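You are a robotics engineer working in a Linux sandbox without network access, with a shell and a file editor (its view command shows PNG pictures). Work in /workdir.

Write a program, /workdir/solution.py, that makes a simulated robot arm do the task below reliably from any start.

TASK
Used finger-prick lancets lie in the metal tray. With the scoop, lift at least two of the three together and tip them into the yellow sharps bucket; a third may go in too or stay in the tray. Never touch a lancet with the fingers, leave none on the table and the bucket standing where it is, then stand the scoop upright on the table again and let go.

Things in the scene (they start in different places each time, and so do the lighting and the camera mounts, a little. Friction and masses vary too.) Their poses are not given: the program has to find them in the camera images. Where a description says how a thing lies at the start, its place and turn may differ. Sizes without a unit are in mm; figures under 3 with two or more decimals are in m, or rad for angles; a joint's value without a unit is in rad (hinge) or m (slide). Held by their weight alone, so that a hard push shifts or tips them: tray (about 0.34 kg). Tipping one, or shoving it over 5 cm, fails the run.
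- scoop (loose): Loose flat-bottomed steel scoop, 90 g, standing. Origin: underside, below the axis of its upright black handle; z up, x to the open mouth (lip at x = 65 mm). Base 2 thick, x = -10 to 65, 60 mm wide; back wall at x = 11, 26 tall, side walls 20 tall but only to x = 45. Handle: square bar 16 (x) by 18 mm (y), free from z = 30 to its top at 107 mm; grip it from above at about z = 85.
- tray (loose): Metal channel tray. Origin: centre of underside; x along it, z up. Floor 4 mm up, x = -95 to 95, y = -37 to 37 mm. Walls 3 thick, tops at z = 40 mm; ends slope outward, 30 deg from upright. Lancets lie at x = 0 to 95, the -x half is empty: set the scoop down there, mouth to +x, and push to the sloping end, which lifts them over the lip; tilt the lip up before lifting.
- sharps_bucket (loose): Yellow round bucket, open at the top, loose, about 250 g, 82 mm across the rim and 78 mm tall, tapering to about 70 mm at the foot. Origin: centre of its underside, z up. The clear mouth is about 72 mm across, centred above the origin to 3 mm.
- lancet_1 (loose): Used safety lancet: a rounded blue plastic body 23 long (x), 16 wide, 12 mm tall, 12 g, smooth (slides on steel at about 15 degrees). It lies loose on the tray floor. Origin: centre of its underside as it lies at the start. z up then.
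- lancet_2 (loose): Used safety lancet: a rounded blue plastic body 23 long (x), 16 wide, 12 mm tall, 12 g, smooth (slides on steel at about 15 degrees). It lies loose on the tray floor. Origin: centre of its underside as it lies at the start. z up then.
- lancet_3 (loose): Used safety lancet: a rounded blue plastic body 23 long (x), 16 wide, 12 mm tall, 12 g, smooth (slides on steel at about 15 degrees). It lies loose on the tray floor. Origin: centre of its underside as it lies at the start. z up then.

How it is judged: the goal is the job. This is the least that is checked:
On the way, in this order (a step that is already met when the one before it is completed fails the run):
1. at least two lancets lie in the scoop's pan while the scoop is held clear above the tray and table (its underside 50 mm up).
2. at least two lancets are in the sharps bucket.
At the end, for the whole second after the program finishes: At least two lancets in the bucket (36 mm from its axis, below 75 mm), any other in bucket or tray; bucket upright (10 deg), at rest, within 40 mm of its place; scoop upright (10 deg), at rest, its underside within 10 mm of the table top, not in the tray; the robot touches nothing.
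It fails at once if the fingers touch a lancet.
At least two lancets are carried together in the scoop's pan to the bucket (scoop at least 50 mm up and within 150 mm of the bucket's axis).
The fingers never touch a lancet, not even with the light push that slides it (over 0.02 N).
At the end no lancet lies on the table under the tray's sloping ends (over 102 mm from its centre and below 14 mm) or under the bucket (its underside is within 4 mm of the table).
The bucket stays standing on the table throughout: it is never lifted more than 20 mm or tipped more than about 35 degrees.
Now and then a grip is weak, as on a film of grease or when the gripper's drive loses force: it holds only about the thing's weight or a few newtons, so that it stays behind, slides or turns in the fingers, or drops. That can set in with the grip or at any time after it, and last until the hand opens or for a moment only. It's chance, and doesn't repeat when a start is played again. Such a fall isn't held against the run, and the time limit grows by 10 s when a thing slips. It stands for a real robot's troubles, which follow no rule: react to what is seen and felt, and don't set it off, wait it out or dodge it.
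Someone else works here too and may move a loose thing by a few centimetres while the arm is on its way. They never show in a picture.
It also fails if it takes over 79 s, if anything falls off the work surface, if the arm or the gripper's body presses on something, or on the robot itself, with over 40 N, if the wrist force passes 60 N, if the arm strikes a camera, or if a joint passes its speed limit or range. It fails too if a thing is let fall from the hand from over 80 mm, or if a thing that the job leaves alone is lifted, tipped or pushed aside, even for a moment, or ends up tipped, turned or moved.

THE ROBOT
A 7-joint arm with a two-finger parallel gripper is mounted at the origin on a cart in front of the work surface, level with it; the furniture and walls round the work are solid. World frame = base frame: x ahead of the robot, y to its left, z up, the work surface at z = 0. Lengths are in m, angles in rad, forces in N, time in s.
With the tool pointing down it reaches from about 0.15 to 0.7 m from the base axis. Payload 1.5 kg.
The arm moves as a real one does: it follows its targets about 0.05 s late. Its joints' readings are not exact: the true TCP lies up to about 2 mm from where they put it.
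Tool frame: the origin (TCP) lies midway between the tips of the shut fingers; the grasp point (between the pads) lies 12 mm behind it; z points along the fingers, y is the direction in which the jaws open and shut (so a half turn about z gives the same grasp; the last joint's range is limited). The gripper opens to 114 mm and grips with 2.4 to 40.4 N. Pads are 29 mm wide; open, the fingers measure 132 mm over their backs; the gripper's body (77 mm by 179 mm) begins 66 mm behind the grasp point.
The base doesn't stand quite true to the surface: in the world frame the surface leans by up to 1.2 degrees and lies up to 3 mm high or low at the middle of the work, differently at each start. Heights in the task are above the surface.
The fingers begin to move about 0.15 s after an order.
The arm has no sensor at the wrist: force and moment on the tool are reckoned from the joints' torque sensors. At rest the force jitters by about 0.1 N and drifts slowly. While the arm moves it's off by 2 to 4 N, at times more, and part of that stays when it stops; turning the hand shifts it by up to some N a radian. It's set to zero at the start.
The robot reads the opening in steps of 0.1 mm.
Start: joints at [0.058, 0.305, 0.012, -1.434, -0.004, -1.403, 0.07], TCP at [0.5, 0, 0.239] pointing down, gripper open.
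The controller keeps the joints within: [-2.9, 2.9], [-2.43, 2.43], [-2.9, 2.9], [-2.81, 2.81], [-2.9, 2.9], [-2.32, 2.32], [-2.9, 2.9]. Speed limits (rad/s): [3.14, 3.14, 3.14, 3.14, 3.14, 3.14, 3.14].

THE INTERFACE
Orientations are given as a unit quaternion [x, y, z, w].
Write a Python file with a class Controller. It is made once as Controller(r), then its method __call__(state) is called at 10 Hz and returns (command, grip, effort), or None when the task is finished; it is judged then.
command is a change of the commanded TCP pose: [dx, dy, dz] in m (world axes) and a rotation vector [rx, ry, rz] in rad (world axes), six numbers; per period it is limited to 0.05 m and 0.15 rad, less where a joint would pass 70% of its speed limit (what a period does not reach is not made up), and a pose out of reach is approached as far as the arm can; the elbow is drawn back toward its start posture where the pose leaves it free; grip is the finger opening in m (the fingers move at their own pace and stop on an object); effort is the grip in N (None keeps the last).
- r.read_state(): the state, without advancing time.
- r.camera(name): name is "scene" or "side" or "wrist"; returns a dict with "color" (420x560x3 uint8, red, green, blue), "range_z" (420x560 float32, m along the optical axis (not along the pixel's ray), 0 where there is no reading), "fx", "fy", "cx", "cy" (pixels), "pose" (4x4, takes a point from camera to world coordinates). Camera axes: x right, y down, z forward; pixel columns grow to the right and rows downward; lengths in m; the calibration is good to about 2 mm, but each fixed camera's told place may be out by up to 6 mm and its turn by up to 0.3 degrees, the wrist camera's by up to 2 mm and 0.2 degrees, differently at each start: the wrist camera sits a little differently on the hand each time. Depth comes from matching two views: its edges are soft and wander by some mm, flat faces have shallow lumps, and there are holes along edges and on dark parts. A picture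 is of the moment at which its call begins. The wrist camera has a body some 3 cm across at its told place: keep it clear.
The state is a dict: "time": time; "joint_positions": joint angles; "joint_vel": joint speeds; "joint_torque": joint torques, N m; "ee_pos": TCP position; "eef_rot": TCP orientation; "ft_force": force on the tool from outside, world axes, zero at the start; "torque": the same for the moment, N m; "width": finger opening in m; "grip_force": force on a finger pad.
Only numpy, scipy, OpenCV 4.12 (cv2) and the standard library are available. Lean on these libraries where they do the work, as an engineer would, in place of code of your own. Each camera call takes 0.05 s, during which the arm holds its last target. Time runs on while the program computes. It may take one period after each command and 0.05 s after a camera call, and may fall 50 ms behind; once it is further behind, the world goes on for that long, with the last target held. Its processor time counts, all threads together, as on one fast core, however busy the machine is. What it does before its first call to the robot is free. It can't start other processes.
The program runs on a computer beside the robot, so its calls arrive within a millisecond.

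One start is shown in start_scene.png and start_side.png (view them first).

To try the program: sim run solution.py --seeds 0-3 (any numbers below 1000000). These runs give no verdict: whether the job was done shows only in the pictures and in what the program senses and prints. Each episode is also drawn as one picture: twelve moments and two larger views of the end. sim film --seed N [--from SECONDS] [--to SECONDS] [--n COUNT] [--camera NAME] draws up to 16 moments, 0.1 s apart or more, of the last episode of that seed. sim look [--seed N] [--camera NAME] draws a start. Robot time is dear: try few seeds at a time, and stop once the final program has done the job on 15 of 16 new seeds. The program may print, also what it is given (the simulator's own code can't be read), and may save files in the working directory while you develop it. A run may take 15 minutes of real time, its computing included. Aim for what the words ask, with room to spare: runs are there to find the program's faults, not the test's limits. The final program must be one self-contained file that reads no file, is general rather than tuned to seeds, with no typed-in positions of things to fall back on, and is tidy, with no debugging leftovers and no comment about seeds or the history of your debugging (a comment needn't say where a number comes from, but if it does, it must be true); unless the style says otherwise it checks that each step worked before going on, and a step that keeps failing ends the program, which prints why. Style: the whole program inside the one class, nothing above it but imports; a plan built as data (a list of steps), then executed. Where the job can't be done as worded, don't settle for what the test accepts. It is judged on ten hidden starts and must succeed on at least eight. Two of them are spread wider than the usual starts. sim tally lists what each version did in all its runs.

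```bash
cd /workdir; ls -la; sim --help; nproc; python3 -c "import sys;print(sys.version)"
```

View /workdir/start_scene.png

View /workdir/start_side.png

```text
total 680
drwxr-xr-x  3 agent agent   4096 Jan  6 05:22 .
drwxr-xr-x 23 root  root    4096 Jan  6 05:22 ..
drwxr-xr-x  2 agent agent   4096 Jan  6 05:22 pics
-rw-r--r--  1 agent agent 295925 Jan  1  1970 start_scene.png
-rw-r--r--  1 agent agent 381111 Jan  1  1970 start_side.png
usage: sim [-h] {run,look,film,tally} ...

positional arguments:
  {run,look,film,tally}

options:
  -h, --help            show this help message and exit
4
3.13.15 (main, Aug  5 2026, 12:25:43) [GCC 15.3.0]
```

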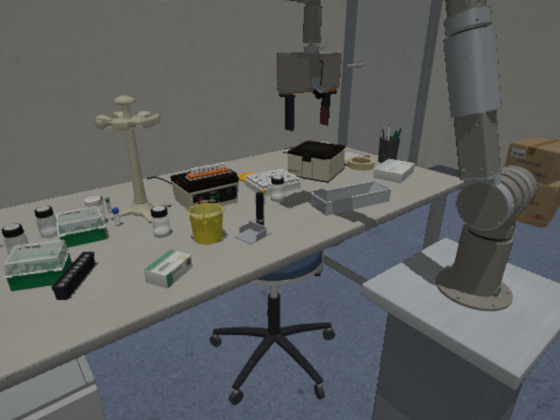

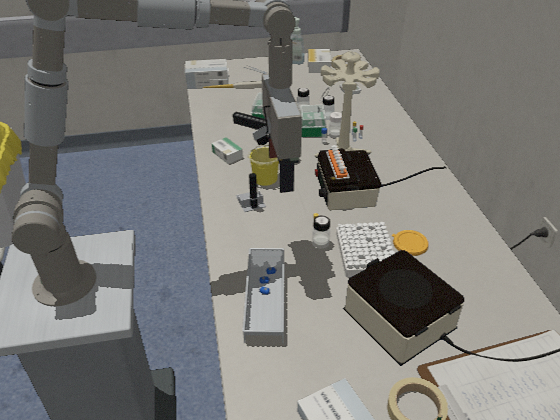

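```bash
cd /workdir; for c in run look film tally; do sim $c --help; done; ls pics; for s in 1 2 3 4; do sim look --seed $s; done; sim look --seed 1 --camera wrist; ls pics
```

```text
usage: sim run [-h] [--seeds SEEDS] [--film] program

positional arguments:
  program

options:
  -h, --help     show this help message and exit
  --seeds SEEDS
  --film
usage: sim look [-h] [--seed SEED] [--camera CAMERA]

options:
  -h, --help       show this help message and exit
  --seed SEED
  --camera CAMERA
usage: sim film [-h] [--seed SEED] [--from START] [--to STOP] [--n N]
                [--camera CAMERA]

options:
  -h, --help       show this help message and exit
  --seed SEED
  --from START
  --to STOP
  --n N
  --camera CAMERA
usage: sim tally [-h] [program]

positional arguments:
  program

options:
  -h, --help  show this help message and exit
picture: /workdir/pics/look_1.png
picture: /workdir/pics/look_2.png
picture: /workdir/pics/look_3.png
picture: /workdir/pics/look_4.png
picture: /workdir/pics/look_5.png
look_1.png
look_2.png
look_3.png
look_4.png
look_5.png
```

```bash
cd /workdir; python3 -c "
import cv2,numpy as np
i=[cv2.imread(f'pics/look_{k}.png') for k in range(1,6)]
print([a.shape for a in i])
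cv2.imwrite('m.png',np.vstack([np.hstack(i[:2]),np.hstack(i[2:4])]))"
```

View /workdir/m.png

View /workdir/pics/look_5.png

```text
[(420, 560, 3), (420, 560, 3), (420, 560, 3), (420, 560, 3), (420, 560, 3)]
```

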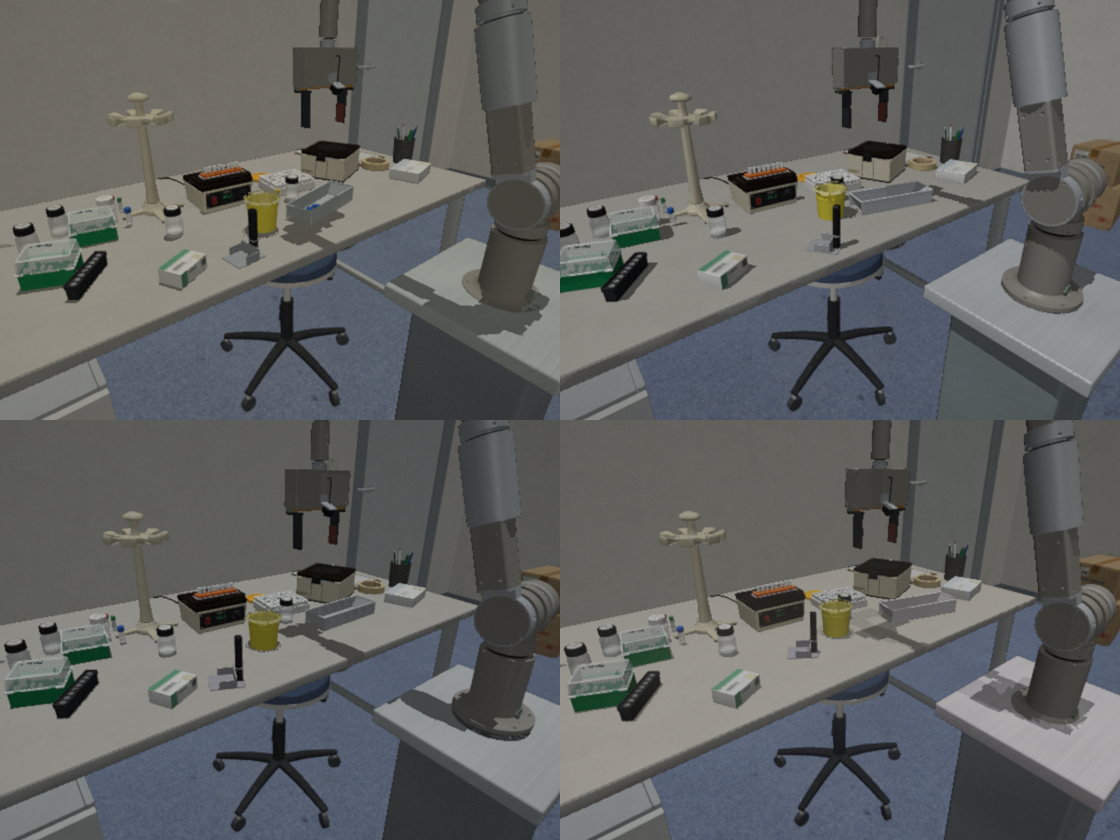

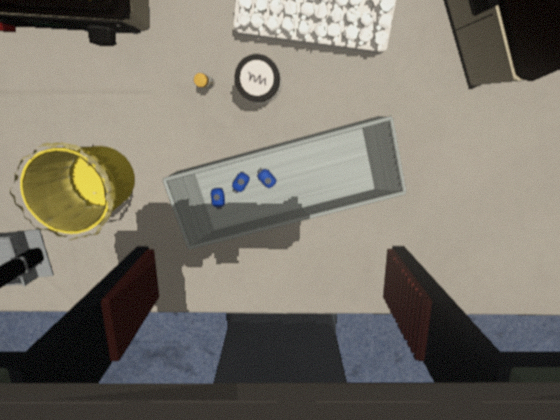

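```bash
cd /workdir; mkdir -p d; cat > cap.py <<'E'
import numpy as np, pickle, time
from scipy.spatial.transform import Rotation as R
class Controller:
    def __init__(s,r):
        s.r=r; s.k=0; s.log=[]; s.id=None
        s.cmd=None
    def snap(s,names):
        for n in names:
            c=s.r.camera(n); s.log.append((n,c,s.r.read_state()))
    def __call__(s,st):
        s.k+=1
        if s.k==1:
            print(st); s.snap(['scene','side','wrist']); print(s.log[-1][1]['pose'], {k:s.log[-1][1][k] for k in ['fx','fy','cx','cy']})
            for l in s.log: print(l[0],l[1]['pose'][:3,3],l[1]['fx'])
        d=np.zeros(6)
        if 2<=s.k<12: d[:3]=[-0.008,0.0,0.008]
        if s.k==16: s.snap(['wrist'])
        if 17<=s.k<27: d[:3]=[0,0.013,-0.012]
        if s.k==31: s.snap(['wrist'])
        if 32<=s.k<47: d[:3]=[0,-0.017,-0.001]
        if s.k==51:
            s.snap(['wrist'])
            print(st)
            import glob
            pickle.dump(s.log,open('d/cap%d.pkl'%len(glob.glob('d/cap*')),'wb')); return None
        return d,0.114,None
E
sim run cap.py --seeds 0; sim run cap.py --seeds 1;  ls d pics
```

```text
seed 0: ran (6.6 s)
  peaks (forces smoothed over 0.04 s; joint_speed as a share of its limit): {'wrist_N': 3.47, 'joint_speed': 0.22}
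  printed:
    {'time': 0.0, 'joint_positions': array([ 6.00429649e-02,  3.04905189e-01,  1.46684104e-02, -1.43875130e+00,
            1.42077134e-03, -1.39996139e+00,  6.91376554e-02]), 'joint_vel': array([-0.00138003, -0.00096745, -0.00113114, -0.00019702,  0.00055737,
            0.00715617,  0.00867952]), 'joint_torque': array([-2.27867236e-01, -1.99795047e+01, -5.95272999e-01,  8.29598576e+00,
           -3.63759732e-01, -9.72238317e-03,  2.04438644e-02]), 'ee_pos': array([0.49905834, 0.00398363, 0.23646391]), 'eef_rot': array([ 0.99999258,  0.00232933, -0.00120246, -0.00282282]), 'ft_force': array([0., 0., 0.]), 'torque': array([-0.00402182, -0.00260146, -0.00604945]), 'grip_force': 0.0, 'width': 0.11424}
    [[ 0.00512071 -0.95758592 -0.28810238  0.58197192]
     [-0.99997168 -0.00649261  0.00380654 -0.00146907]
     [-0.00551563  0.28807472 -0.95759205  0.40153908]
     [ 0.          0.          0.          1.        ]] {'fx': 360.29804093303744, 'fy': 360.29804093303744, 'cx': 281.58124014833413, 'cy': 207.9390480993015}
    scene [-0.22884308  0.67253162  0.4278257 ] 380.1421530659951
    side [ 0.32679368 -0.89914868  0.86176541] 535.233755869459
    wrist [ 0.58197192 -0.00146907  0.40153908] 360.29804093303744
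    {'time': 5.25, 'joint_positions': array([-0.09705714,  0.22692668, -0.13845623, -1.7005086 ,  0.03389688,
           -1.22237612, -0.24799484]), 'joint_vel': array([-0.03320684, -0.01041914,  0.02612437, -0.01182948, -0.03974862,
           -0.00288245,  0.02965048]), 'joint_torque': array([ -0.92633383, -15.68211324,   0.40783565,   9.9280512 ,
            -0.59602518,   0.30105225,   0.10853531]), 'ee_pos': array([ 0.41906599, -0.1238813 ,  0.18254465]), 'eef_rot': array([ 0.99999329,  0.00211209, -0.00279204, -0.00107914]), 'ft_force': array([-0.9353684 , -0.5481625 , -0.41081369]), 'torque': array([-0.07540206,  0.1572226 ,  0.02184119]), 'grip_force': 0.0, 'width': 0.114036}
seed 0 drawn, picture: /workdir/pics/film_1_0.png
1 run
seed 1: ran (6.6 s)
  peaks (forces smoothed over 0.04 s; joint_speed as a share of its limit): {'wrist_N': 3.4, 'joint_speed': 0.23}
  printed:
    {'time': 0.0, 'joint_positions': array([ 5.98335275e-02,  3.09440336e-01,  1.45099725e-02, -1.43395662e+00,
            1.12334072e-03, -1.40584143e+00,  6.87002295e-02]), 'joint_vel': array([-0.00151616,  0.00031283,  0.00131926,  0.00273077,  0.00322607,
            0.00331994, -0.00033054]), 'joint_torque': array([ -0.06000306, -15.05888954,  -0.58339771,  10.63910088,
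            -0.36509562,   0.02220254,   0.02502423]), 'ee_pos': array([0.4991752 , 0.00371054, 0.23597463]), 'eef_rot': array([ 0.99998607,  0.00239114, -0.00399464, -0.00248513]), 'ft_force': array([0., 0., 0.]), 'torque': array([ 0.00596966, -0.0136583 ,  0.00404095]), 'grip_force': 0.0, 'width': 0.11424}
    [[ 0.00530465 -0.95597851 -0.29338874  0.58302984]
     [-0.99997236 -0.00659974  0.0034245  -0.00148993]
     [-0.00521004  0.29336246 -0.95598709  0.40060069]
     [ 0.          0.          0.          1.        ]] {'fx': 360.29804093303744, 'fy': 360.29804093303744, 'cx': 281.58124014833413, 'cy': 207.9390480993015}
    scene [-0.20575288  0.69610921  0.43213625] 380.1421530659951
    side [ 0.35891099 -0.88351977  0.89671334] 535.233755869459
    wrist [ 0.58302984 -0.00148993  0.40060069] 360.29804093303744
    {'time': 5.25, 'joint_positions': array([-0.0982804 ,  0.22692973, -0.13819933, -1.69976473,  0.03386346,
           -1.21994971, -0.24016882]), 'joint_vel': array([-0.06104134, -0.0144501 ,  0.01709037, -0.01167812, -0.0304612 ,
            0.07952699,  0.05897579]), 'joint_torque': array([ -2.07095066, -14.87262987,  -0.72849689,   8.71526106,
            -0.90130998,   0.16402889,   0.22895736]), 'ee_pos': array([ 0.42003628, -0.12455617,  0.18279085]), 'eef_rot': array([ 9.99996381e-01, -2.27032708e-03, -1.25862328e-03, -7.06952774e-04]), 'ft_force': array([0.4442036 , 2.07664874, 0.34778694]), 'torque': array([ 0.05969658, -0.02639749,  0.1653919 ]), 'grip_force': 0.0, 'width': 0.114036}
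seed 1 drawn, picture: /workdir/pics/film_2_1.png
1 run
d:
cap0.pkl
cap1.pkl

pics:
film_1_0.png
film_2_1.png
look_1.png
look_2.png
look_3.png
look_4.png
look_5.png
```

```bash
cd /workdir; cat > v.py <<'E'
import pickle,cv2,numpy as np,sys
L=pickle.load(open(sys.argv[1],'rb'))
def cloud(c):
    v,u=np.mgrid[:420,:560]; z=c['range_z']
    P=np.dstack([(u-c['cx'])/c['fx']*z,(v-c['cy'])/c['fy']*z,z])
    return P@c['pose'][:3,:3].T+c['pose'][:3,3]
rows=[]
for n,c,s in L[1:]:
    P=cloud(c); h=cv2.applyColorMap(np.clip((P[...,2]+.01)/.13*255,0,255).astype('u1'),cv2.COLORMAP_TURBO); h[c['range_z']==0]=0
    rows.append(np.hstack([c['color'][...,::-1],h]))
cv2.imwrite('m.png',np.vstack(rows[:2]));cv2.imwrite('m2.png',np.vstack(rows[2:]))
E
python3 v.py d/cap0.pkl
```

View /workdir/m.png

View /workdir/m2.png

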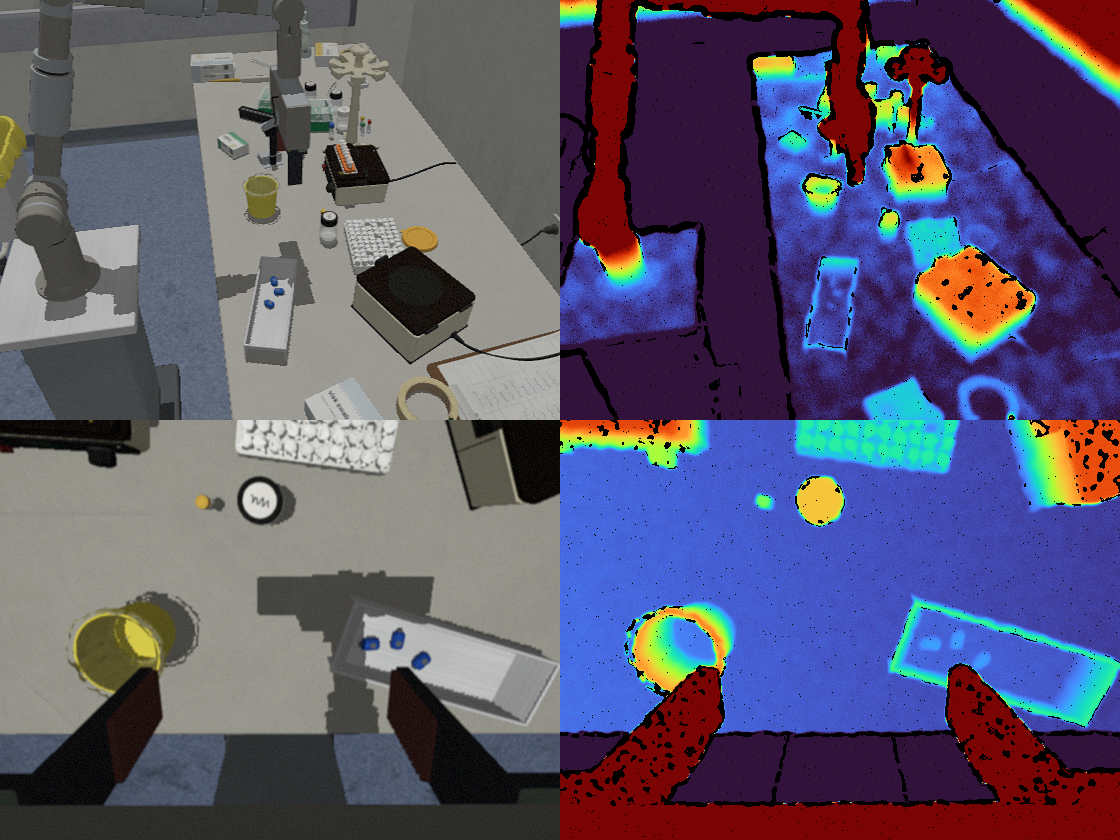

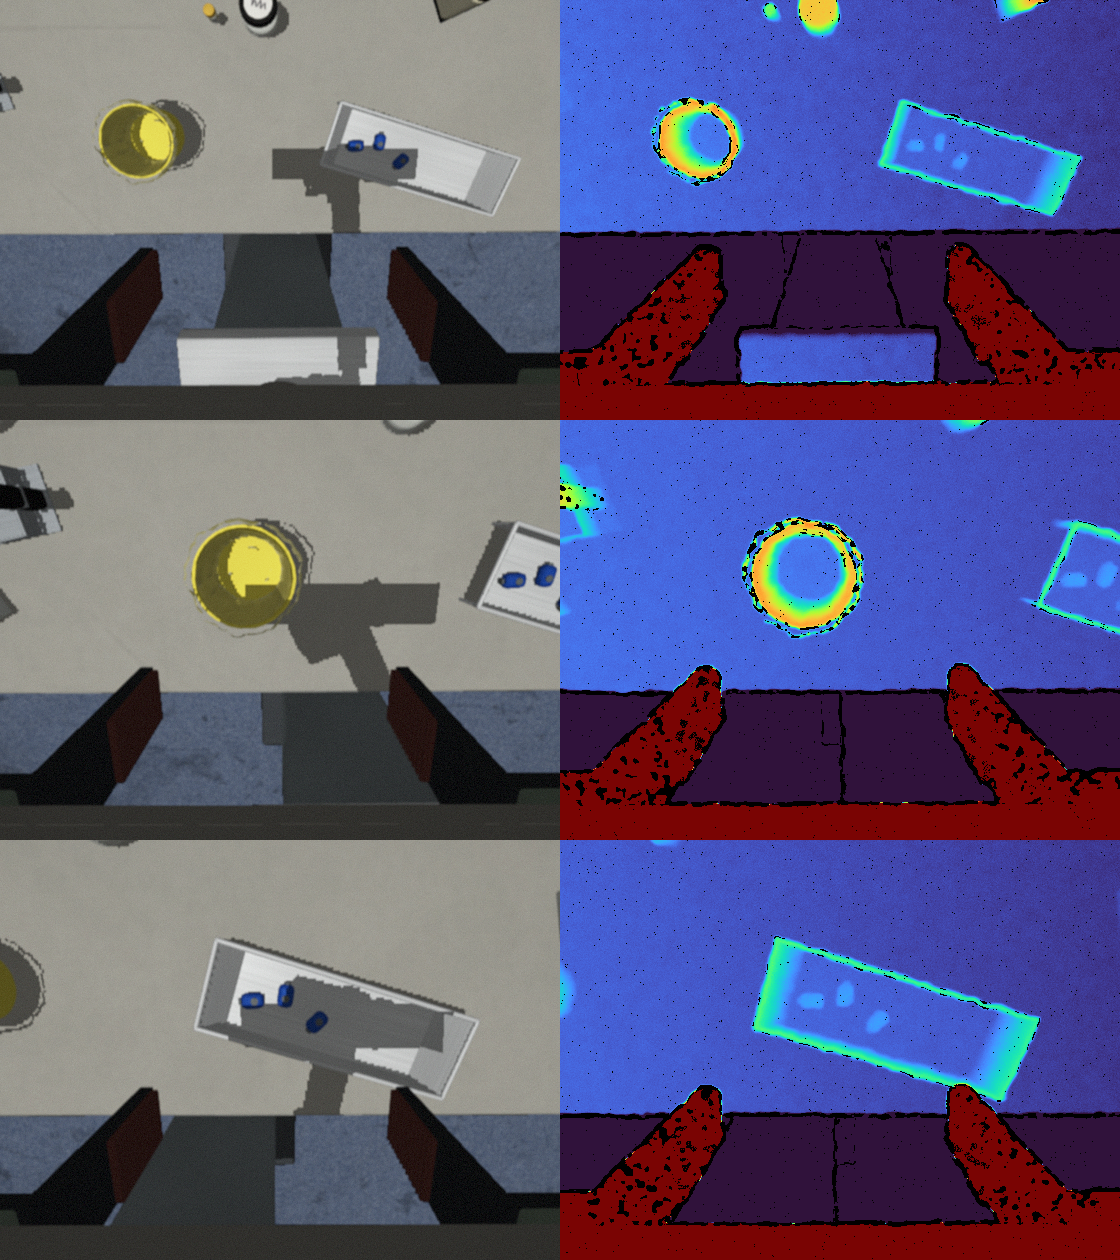

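```bash
cd /workdir; for s in $(seq 2 17); do sim look --seed $s --camera side >/dev/null; done; python3 -c "
import cv2,numpy as np
i=[cv2.resize(cv2.imread(f'pics/look_{k}.png')[90:400,140:420],None,fx=1.4,fy=1.4) for k in range(6,22)]
cv2.imwrite('m.png',np.vstack([np.hstack(i[k:k+4]) for k in range(0,16,4)]))"
```

View /workdir/m.png

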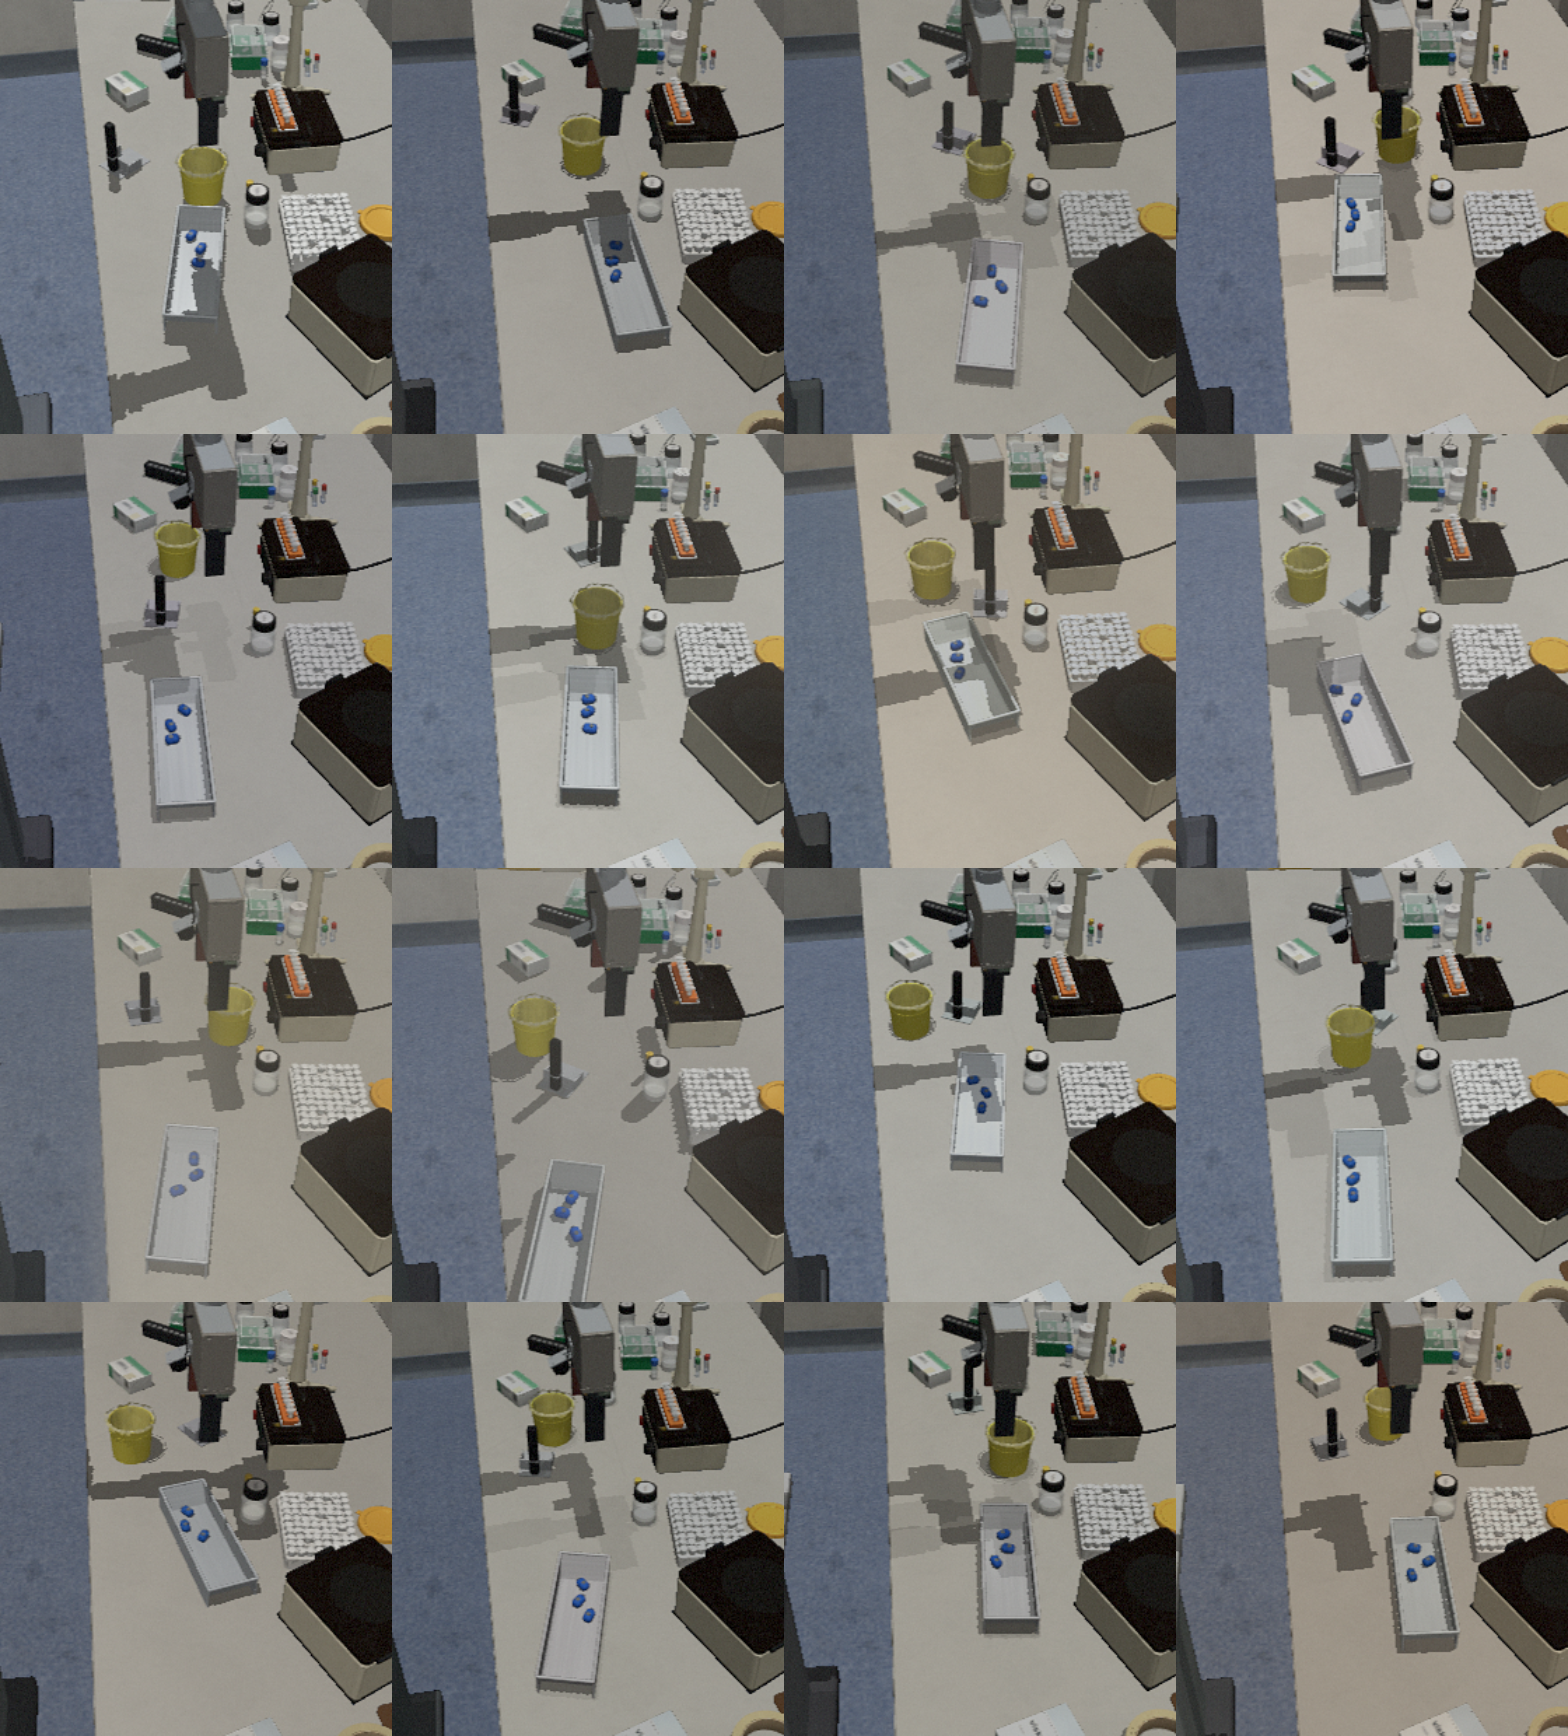

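```bash
cd /workdir; python3 -c "import matplotlib" ; cat > v2.py <<'E'
import pickle,cv2,numpy as np,sys
def cloud(c):
    v,u=np.mgrid[:420,:560]; z=c['range_z']
    P=np.dstack([(u-c['cx'])/c['fx']*z,(v-c['cy'])/c['fy']*z,z])
    return P@c['pose'][:3,:3].T+c['pose'][:3,3]
def top(P,x0,x1,y0,y1,res,zmax):
    P=P[(P[:,0]>x0)&(P[:,0]<x1)&(P[:,1]>y0)&(P[:,1]<y1)&(P[:,2]>-.02)&(P[:,2]<zmax)]
    P=P[np.argsort(P[:,2])]
    im=np.zeros((int((x1-x0)/res)+1,int((y1-y0)/res)+1,3),'u1')
    col=cv2.applyColorMap(np.clip((P[:,2]+.01)/zmax*255,0,255).astype('u1')[:,None],cv2.COLORMAP_TURBO)[:,0]
    im[((x1-P[:,0])/res).astype(int),((y1-P[:,1])/res).astype(int)]=col
    return im
if __name__=='__main__':
    L=pickle.load(open('d/cap1.pkl','rb'))
    P=np.vstack([cloud(c)[c['range_z']>0] for n,c,s in L[:2]])
    a=cv2.resize(top(P,0.2,1.0,-.7,.9,.004,.35),None,fx=3,fy=3,interpolation=0)
    c=L[4][1]
    b=top(cloud(c)[c['range_z']>0],0.28,.58,-.2,.4,.0005,.12)
    cv2.imwrite('m.png',np.vstack([a[:,:1200],b[:,:1200],cv2.resize(c['color'][50:290,:400,::-1],None,fx=3,fy=3)]))
E
python3 v2.py
```

View /workdir/m.png

```text
Traceback (most recent call last):
  File "<string>", line 1, in <module>
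    import matplotlib
ModuleNotFoundError: No module named 'matplotlib'
```

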